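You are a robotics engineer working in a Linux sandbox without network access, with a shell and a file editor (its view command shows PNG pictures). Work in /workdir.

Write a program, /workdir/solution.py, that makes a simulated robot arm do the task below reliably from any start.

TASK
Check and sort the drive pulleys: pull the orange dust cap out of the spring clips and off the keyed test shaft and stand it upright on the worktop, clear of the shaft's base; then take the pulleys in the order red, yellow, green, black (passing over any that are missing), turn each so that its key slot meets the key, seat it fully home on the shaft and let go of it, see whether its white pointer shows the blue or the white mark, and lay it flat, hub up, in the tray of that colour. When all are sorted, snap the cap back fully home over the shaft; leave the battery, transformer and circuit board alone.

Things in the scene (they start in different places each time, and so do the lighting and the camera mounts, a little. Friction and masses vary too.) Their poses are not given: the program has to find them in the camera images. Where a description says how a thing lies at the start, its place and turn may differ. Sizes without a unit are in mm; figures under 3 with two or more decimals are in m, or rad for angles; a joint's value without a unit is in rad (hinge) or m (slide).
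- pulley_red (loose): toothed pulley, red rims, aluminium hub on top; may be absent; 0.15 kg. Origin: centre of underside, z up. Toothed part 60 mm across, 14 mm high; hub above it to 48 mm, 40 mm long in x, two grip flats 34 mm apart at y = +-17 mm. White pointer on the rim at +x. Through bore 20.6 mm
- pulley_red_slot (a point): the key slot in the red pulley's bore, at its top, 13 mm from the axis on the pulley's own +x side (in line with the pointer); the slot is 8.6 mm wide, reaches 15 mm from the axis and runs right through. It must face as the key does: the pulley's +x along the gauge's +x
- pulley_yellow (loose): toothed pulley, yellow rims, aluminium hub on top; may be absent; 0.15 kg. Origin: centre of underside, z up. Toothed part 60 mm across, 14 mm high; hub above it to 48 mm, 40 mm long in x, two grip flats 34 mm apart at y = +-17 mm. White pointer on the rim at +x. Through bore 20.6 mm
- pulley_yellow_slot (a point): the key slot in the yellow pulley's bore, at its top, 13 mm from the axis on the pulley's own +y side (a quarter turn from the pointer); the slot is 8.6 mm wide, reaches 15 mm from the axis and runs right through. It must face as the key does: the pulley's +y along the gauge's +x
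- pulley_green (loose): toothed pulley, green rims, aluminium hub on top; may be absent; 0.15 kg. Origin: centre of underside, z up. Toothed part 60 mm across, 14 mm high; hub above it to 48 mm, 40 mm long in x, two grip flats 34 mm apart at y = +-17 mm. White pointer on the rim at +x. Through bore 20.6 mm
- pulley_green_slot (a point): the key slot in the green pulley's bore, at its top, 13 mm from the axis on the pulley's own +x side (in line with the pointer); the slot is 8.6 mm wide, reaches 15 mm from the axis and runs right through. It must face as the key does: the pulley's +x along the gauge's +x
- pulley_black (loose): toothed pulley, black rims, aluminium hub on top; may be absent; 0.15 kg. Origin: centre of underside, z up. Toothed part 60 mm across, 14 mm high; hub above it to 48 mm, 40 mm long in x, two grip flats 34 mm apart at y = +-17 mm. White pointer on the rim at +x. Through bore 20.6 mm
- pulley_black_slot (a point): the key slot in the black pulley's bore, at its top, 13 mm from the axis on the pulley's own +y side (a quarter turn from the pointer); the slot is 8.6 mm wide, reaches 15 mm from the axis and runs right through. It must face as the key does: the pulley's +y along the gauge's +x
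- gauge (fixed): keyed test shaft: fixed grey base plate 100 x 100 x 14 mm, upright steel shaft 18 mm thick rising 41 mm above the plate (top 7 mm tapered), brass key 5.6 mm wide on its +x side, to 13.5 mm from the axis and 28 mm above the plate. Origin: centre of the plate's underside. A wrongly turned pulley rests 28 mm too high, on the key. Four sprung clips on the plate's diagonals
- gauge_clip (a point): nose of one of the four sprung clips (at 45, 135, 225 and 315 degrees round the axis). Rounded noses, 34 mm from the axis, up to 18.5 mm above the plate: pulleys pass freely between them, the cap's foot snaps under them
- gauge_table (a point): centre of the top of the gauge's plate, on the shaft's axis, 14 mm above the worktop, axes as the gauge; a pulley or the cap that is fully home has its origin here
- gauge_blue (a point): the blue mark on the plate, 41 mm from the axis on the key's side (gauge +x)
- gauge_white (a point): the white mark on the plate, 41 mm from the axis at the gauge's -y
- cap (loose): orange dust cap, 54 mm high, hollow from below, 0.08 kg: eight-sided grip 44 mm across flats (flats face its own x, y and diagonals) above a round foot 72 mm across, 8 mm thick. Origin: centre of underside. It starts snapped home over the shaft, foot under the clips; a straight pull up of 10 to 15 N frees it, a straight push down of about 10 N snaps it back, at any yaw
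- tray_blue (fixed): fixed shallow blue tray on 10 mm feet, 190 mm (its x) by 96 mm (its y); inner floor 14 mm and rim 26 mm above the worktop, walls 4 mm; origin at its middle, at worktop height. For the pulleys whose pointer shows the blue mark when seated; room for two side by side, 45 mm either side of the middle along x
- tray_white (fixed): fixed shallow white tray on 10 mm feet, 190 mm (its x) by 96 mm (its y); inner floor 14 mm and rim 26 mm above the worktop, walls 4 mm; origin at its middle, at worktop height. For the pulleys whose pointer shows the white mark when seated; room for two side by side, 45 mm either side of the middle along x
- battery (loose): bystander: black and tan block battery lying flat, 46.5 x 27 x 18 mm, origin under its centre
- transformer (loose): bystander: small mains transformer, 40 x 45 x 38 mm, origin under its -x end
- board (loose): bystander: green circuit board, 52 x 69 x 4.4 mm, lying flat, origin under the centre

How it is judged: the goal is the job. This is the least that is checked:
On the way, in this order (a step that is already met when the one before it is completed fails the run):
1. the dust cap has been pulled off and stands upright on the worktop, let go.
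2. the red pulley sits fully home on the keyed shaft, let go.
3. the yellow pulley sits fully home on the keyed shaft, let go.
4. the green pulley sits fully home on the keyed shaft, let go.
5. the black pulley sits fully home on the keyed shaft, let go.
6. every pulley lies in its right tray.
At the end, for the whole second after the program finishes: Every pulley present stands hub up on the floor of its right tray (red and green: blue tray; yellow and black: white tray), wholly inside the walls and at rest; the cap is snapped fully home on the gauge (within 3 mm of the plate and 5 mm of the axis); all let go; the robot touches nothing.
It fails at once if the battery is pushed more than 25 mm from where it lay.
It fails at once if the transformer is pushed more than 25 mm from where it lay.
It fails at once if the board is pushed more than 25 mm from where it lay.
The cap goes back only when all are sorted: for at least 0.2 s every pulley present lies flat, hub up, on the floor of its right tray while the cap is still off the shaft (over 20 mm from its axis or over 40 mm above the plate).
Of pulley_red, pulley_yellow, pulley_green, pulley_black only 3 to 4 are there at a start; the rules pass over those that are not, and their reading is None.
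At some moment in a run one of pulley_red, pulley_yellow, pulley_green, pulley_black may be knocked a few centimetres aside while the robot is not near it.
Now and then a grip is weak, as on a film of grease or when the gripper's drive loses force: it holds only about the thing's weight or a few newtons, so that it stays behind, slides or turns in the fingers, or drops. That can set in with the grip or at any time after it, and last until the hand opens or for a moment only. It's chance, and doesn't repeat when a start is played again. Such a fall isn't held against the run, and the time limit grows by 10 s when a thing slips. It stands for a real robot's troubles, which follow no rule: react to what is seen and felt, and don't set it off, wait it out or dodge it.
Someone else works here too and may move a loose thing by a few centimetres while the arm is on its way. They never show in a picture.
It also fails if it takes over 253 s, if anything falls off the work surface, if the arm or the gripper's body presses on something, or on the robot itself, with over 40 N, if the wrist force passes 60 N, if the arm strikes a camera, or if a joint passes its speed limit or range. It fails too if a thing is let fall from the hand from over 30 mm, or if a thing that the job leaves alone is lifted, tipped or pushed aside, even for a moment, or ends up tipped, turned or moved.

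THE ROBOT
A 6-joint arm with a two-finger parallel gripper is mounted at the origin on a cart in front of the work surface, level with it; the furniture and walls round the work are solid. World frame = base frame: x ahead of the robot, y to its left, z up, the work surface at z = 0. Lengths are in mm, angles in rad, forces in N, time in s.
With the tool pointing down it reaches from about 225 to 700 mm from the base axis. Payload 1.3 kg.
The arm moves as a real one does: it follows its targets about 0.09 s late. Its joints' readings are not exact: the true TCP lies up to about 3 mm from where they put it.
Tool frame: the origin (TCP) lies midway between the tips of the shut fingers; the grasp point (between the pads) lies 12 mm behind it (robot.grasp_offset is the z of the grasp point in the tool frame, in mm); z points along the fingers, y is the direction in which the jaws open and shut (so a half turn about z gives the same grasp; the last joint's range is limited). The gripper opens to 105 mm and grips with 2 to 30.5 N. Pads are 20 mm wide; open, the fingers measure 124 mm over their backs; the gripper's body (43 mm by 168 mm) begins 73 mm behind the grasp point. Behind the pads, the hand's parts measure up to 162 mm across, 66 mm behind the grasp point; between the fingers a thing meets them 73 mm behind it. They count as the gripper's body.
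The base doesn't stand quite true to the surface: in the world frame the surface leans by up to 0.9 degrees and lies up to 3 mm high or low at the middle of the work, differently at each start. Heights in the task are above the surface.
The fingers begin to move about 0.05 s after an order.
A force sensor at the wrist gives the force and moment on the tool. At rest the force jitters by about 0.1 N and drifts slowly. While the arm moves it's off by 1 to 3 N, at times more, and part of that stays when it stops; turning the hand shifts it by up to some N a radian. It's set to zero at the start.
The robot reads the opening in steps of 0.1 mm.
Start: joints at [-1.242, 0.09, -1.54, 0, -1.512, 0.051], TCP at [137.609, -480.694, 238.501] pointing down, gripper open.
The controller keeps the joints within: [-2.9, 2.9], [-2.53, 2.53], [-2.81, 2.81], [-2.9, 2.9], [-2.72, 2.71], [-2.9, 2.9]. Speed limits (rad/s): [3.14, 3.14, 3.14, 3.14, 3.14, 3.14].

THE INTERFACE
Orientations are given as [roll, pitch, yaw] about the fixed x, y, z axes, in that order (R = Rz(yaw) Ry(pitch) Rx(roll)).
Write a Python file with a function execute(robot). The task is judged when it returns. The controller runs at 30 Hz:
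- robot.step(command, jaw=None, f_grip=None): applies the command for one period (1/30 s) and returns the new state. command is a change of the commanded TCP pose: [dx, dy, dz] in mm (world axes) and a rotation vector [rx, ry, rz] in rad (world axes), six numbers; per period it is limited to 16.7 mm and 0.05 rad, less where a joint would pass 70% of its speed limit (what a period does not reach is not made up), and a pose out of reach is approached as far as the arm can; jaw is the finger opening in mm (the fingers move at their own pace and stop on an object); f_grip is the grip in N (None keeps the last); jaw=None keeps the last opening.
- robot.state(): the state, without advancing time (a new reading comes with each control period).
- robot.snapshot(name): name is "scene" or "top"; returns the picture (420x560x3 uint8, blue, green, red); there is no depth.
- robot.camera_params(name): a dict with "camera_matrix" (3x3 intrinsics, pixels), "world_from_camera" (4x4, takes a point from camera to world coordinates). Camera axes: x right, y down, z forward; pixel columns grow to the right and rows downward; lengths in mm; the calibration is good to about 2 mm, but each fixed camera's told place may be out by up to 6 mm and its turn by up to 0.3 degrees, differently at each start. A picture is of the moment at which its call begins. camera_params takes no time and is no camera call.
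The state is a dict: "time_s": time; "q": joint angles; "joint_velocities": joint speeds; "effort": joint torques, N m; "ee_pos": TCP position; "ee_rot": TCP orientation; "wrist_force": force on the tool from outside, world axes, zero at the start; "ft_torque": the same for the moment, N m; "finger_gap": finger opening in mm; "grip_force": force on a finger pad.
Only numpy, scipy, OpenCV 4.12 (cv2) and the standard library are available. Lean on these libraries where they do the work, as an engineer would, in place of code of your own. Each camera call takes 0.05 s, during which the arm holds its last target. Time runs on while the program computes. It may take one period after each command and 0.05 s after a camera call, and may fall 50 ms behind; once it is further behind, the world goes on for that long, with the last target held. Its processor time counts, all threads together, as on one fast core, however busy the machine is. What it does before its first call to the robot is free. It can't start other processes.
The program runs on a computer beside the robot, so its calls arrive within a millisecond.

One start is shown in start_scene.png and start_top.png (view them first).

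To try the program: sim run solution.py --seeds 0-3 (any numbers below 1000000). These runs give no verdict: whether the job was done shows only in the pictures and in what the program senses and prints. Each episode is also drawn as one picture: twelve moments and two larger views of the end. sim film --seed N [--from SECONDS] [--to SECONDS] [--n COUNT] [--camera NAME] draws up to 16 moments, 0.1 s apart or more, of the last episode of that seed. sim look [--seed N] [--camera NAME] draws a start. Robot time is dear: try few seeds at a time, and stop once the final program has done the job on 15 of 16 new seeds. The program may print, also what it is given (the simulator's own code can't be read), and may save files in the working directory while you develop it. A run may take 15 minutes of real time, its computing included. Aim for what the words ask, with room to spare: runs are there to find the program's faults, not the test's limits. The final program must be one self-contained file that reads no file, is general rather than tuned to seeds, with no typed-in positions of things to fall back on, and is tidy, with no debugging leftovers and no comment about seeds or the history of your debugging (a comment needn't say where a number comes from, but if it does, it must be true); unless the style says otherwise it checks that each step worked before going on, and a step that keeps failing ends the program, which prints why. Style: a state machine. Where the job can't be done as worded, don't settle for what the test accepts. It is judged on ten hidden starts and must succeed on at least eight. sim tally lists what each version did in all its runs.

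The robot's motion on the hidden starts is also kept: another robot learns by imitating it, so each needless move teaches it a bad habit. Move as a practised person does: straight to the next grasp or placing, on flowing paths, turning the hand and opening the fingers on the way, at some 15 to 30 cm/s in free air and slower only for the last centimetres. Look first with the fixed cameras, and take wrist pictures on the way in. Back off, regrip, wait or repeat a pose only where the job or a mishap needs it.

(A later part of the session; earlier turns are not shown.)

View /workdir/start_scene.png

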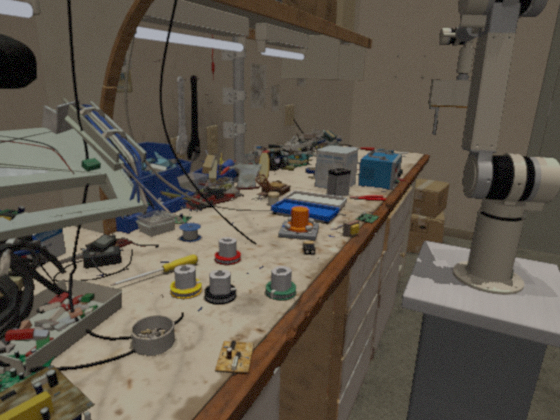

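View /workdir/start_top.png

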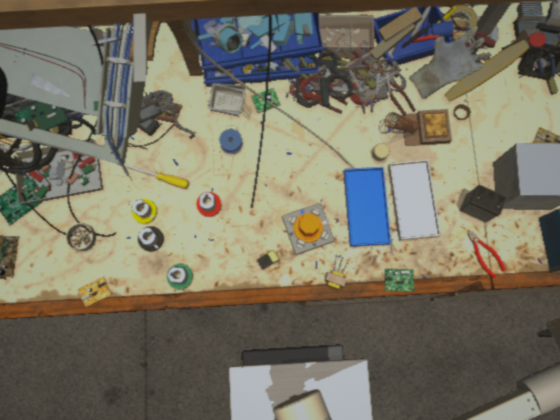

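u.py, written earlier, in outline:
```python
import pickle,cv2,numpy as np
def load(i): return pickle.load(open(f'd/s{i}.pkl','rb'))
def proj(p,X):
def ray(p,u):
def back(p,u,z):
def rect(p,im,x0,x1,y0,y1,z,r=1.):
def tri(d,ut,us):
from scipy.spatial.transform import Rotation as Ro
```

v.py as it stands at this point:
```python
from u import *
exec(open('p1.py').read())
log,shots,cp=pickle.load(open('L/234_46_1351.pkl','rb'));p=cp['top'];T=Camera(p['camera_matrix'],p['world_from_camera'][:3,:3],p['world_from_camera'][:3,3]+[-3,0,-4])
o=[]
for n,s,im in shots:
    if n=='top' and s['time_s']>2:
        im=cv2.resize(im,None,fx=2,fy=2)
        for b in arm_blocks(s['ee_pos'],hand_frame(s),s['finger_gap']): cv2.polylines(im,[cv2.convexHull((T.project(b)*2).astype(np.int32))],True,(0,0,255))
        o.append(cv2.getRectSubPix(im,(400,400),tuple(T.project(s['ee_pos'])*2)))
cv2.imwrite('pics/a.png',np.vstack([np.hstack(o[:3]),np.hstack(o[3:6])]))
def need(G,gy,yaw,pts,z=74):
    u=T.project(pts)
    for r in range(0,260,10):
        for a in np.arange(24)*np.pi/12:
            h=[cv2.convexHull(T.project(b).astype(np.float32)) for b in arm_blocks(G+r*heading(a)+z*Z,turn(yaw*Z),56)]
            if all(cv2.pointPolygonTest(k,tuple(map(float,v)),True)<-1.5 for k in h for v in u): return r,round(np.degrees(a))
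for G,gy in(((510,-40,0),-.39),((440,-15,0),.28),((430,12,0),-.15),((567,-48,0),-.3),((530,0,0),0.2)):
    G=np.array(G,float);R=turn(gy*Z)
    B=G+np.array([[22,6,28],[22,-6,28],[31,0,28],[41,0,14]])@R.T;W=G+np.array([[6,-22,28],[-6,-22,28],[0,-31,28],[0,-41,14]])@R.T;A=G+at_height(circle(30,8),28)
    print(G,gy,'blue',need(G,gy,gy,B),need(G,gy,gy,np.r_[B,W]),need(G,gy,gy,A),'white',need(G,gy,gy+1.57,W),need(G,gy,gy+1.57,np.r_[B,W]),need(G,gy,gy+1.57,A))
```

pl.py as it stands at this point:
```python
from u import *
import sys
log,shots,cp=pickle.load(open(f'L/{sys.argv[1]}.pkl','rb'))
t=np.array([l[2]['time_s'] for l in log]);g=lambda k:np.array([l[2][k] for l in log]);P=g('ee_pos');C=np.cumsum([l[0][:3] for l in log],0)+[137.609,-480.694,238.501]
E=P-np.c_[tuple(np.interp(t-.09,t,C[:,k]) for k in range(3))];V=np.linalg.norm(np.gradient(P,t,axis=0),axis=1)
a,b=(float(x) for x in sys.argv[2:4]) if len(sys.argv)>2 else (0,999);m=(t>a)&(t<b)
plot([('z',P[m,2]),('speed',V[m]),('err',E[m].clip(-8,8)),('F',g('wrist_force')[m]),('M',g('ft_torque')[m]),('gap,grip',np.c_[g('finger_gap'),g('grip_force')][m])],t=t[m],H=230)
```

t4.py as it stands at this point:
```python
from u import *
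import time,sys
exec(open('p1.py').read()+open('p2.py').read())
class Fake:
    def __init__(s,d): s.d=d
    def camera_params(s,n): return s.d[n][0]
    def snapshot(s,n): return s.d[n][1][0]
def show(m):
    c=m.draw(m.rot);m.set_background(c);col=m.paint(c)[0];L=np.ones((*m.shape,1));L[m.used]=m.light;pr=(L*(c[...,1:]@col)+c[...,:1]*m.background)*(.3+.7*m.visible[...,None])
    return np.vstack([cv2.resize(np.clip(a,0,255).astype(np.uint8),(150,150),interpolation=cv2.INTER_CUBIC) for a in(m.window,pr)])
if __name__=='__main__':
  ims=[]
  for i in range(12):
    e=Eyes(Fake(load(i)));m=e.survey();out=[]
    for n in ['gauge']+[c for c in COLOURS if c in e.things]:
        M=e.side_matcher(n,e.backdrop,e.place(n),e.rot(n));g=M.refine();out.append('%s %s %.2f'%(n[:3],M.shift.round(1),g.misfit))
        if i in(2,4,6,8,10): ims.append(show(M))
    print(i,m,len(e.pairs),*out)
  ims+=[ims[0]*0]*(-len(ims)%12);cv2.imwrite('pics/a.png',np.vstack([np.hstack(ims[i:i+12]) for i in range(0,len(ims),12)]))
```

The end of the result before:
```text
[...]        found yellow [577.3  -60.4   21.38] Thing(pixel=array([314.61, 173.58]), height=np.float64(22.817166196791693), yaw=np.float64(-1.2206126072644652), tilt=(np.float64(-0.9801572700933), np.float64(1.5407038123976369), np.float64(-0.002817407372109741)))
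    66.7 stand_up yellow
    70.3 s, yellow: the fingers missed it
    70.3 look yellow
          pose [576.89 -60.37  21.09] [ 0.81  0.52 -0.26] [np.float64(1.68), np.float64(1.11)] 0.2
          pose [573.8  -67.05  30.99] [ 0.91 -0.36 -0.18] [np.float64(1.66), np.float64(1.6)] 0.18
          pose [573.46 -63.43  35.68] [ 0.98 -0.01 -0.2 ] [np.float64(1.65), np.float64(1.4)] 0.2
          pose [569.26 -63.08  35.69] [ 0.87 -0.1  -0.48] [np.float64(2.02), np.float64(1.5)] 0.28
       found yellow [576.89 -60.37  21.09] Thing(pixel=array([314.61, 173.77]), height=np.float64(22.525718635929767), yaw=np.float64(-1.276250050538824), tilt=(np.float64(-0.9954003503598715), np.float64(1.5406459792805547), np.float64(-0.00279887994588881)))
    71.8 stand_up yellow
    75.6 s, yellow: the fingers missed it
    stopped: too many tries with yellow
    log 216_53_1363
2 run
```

```bash
cd /workdir; export OPENBLAS_NUM_THREADS=1; cat > v.py <<'E'
from u import *
o=[]
for key,t,p in(('225_39_1340',19.4,(455,-245,20)),('225_39_1340',30,(530,-10,20)),('216_53_1363',23.4,(456,-103,20)),('216_53_1363',44.5,(520,-20,20))):
    log,shots,cp=pickle.load(open(f'L/{key}.pkl','rb'))
    i=[k for k,s in enumerate(shots) if s[1]['time_s']>t][0]
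    o.append(np.vstack([cv2.resize(cv2.getRectSubPix(im,(110,110),tuple(proj(cp[n],np.array(p,float)))),(440,440),interpolation=cv2.INTER_CUBIC) for n,s,im in shots[i:i+2]]))
cv2.imwrite('pics/a.png',np.hstack(o))
E
python3 v.py; sim film --seed 8 --from 24 --to 35 --n 16
```

View /workdir/pics/a.png

```text
picture: /workdir/pics/part_0_8.png
```

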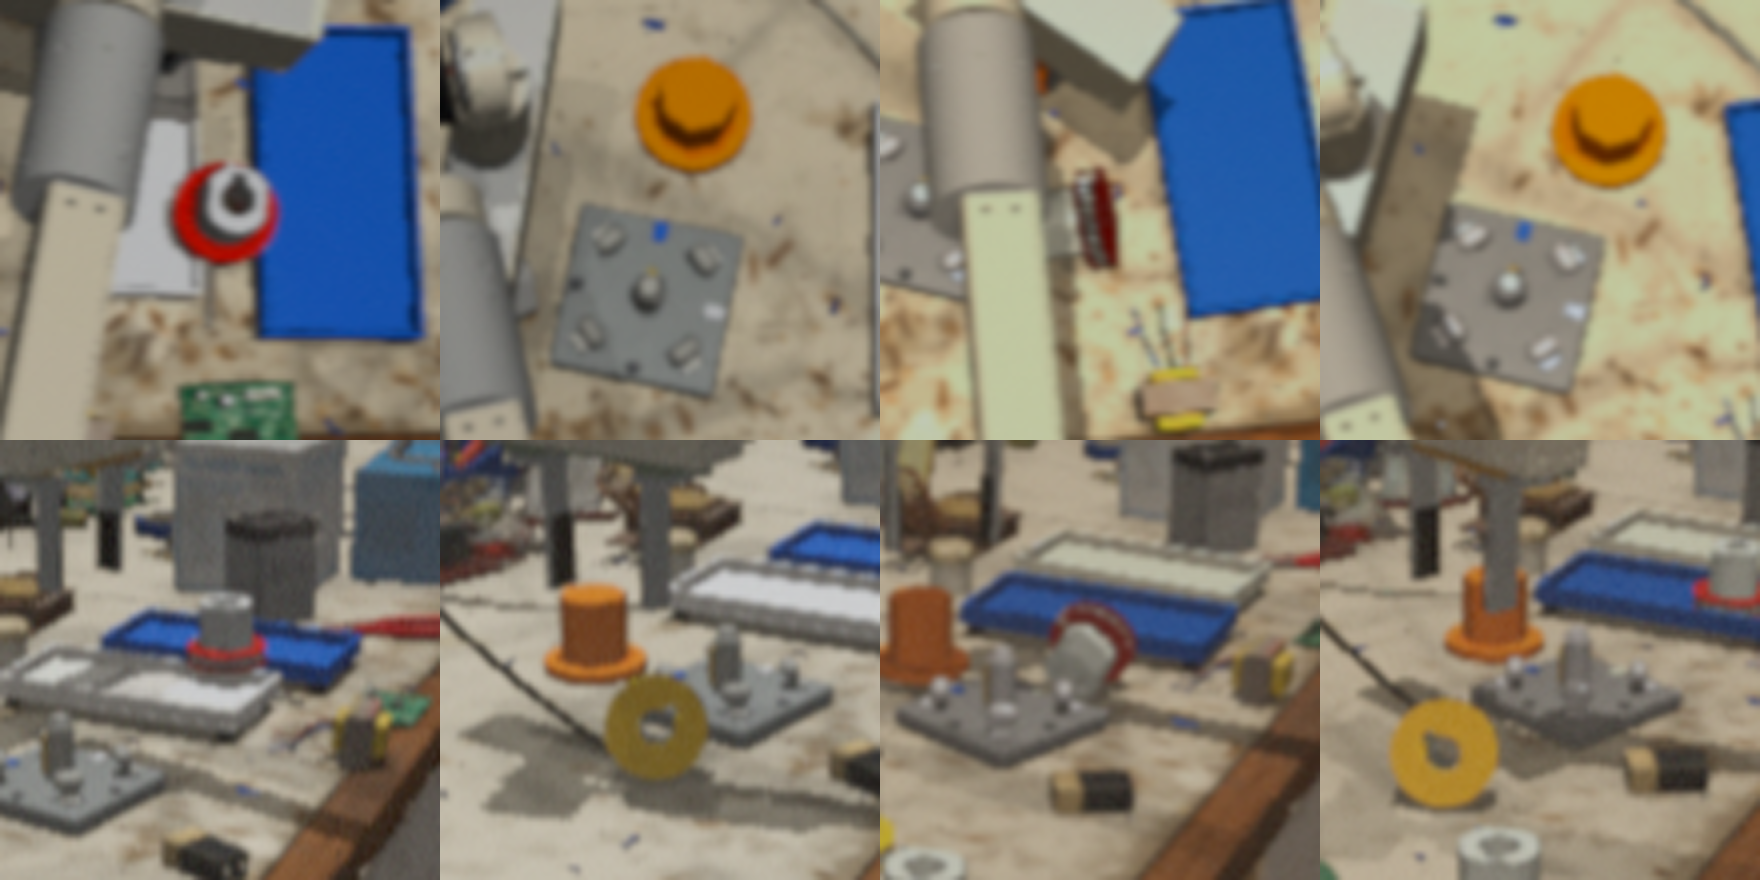

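View /workdir/pics/part_0_8.png

```bash
cd /workdir; python3 pl.py 216_53_1363 23 37; cat > v.py <<'E'
from t4 import *
o=[]
for i in (1,3,4,8,9,11):
    e=Eyes(Fake(load(i)));e.survey();L=e.first_plan.layer(0).clip(0,255).astype(np.uint8)
    ratio = np.log((e.first_plan.layer(0) + 8) / (WORKTOP + 8));blue, green, red = cv2.split(ratio)
    odd = np.maximum(np.abs(green) / 0.45, np.maximum(np.abs(blue - red) / 0.3, np.abs(green - red) / 0.15))
    g=lambda m:cv2.cvtColor((m*255).clip(0,255).astype(np.uint8),cv2.COLOR_GRAY2BGR)
    o.append(np.hstack([L,g((odd-.6).clip(0,1)),g(e.clutter*1500/255)])[::-1,::-1])
cv2.imwrite('pics/b.png',np.vstack(o))
E
python3 v.py >/dev/null
```

View /workdir/pics/a.png

View /workdir/pics/b.png

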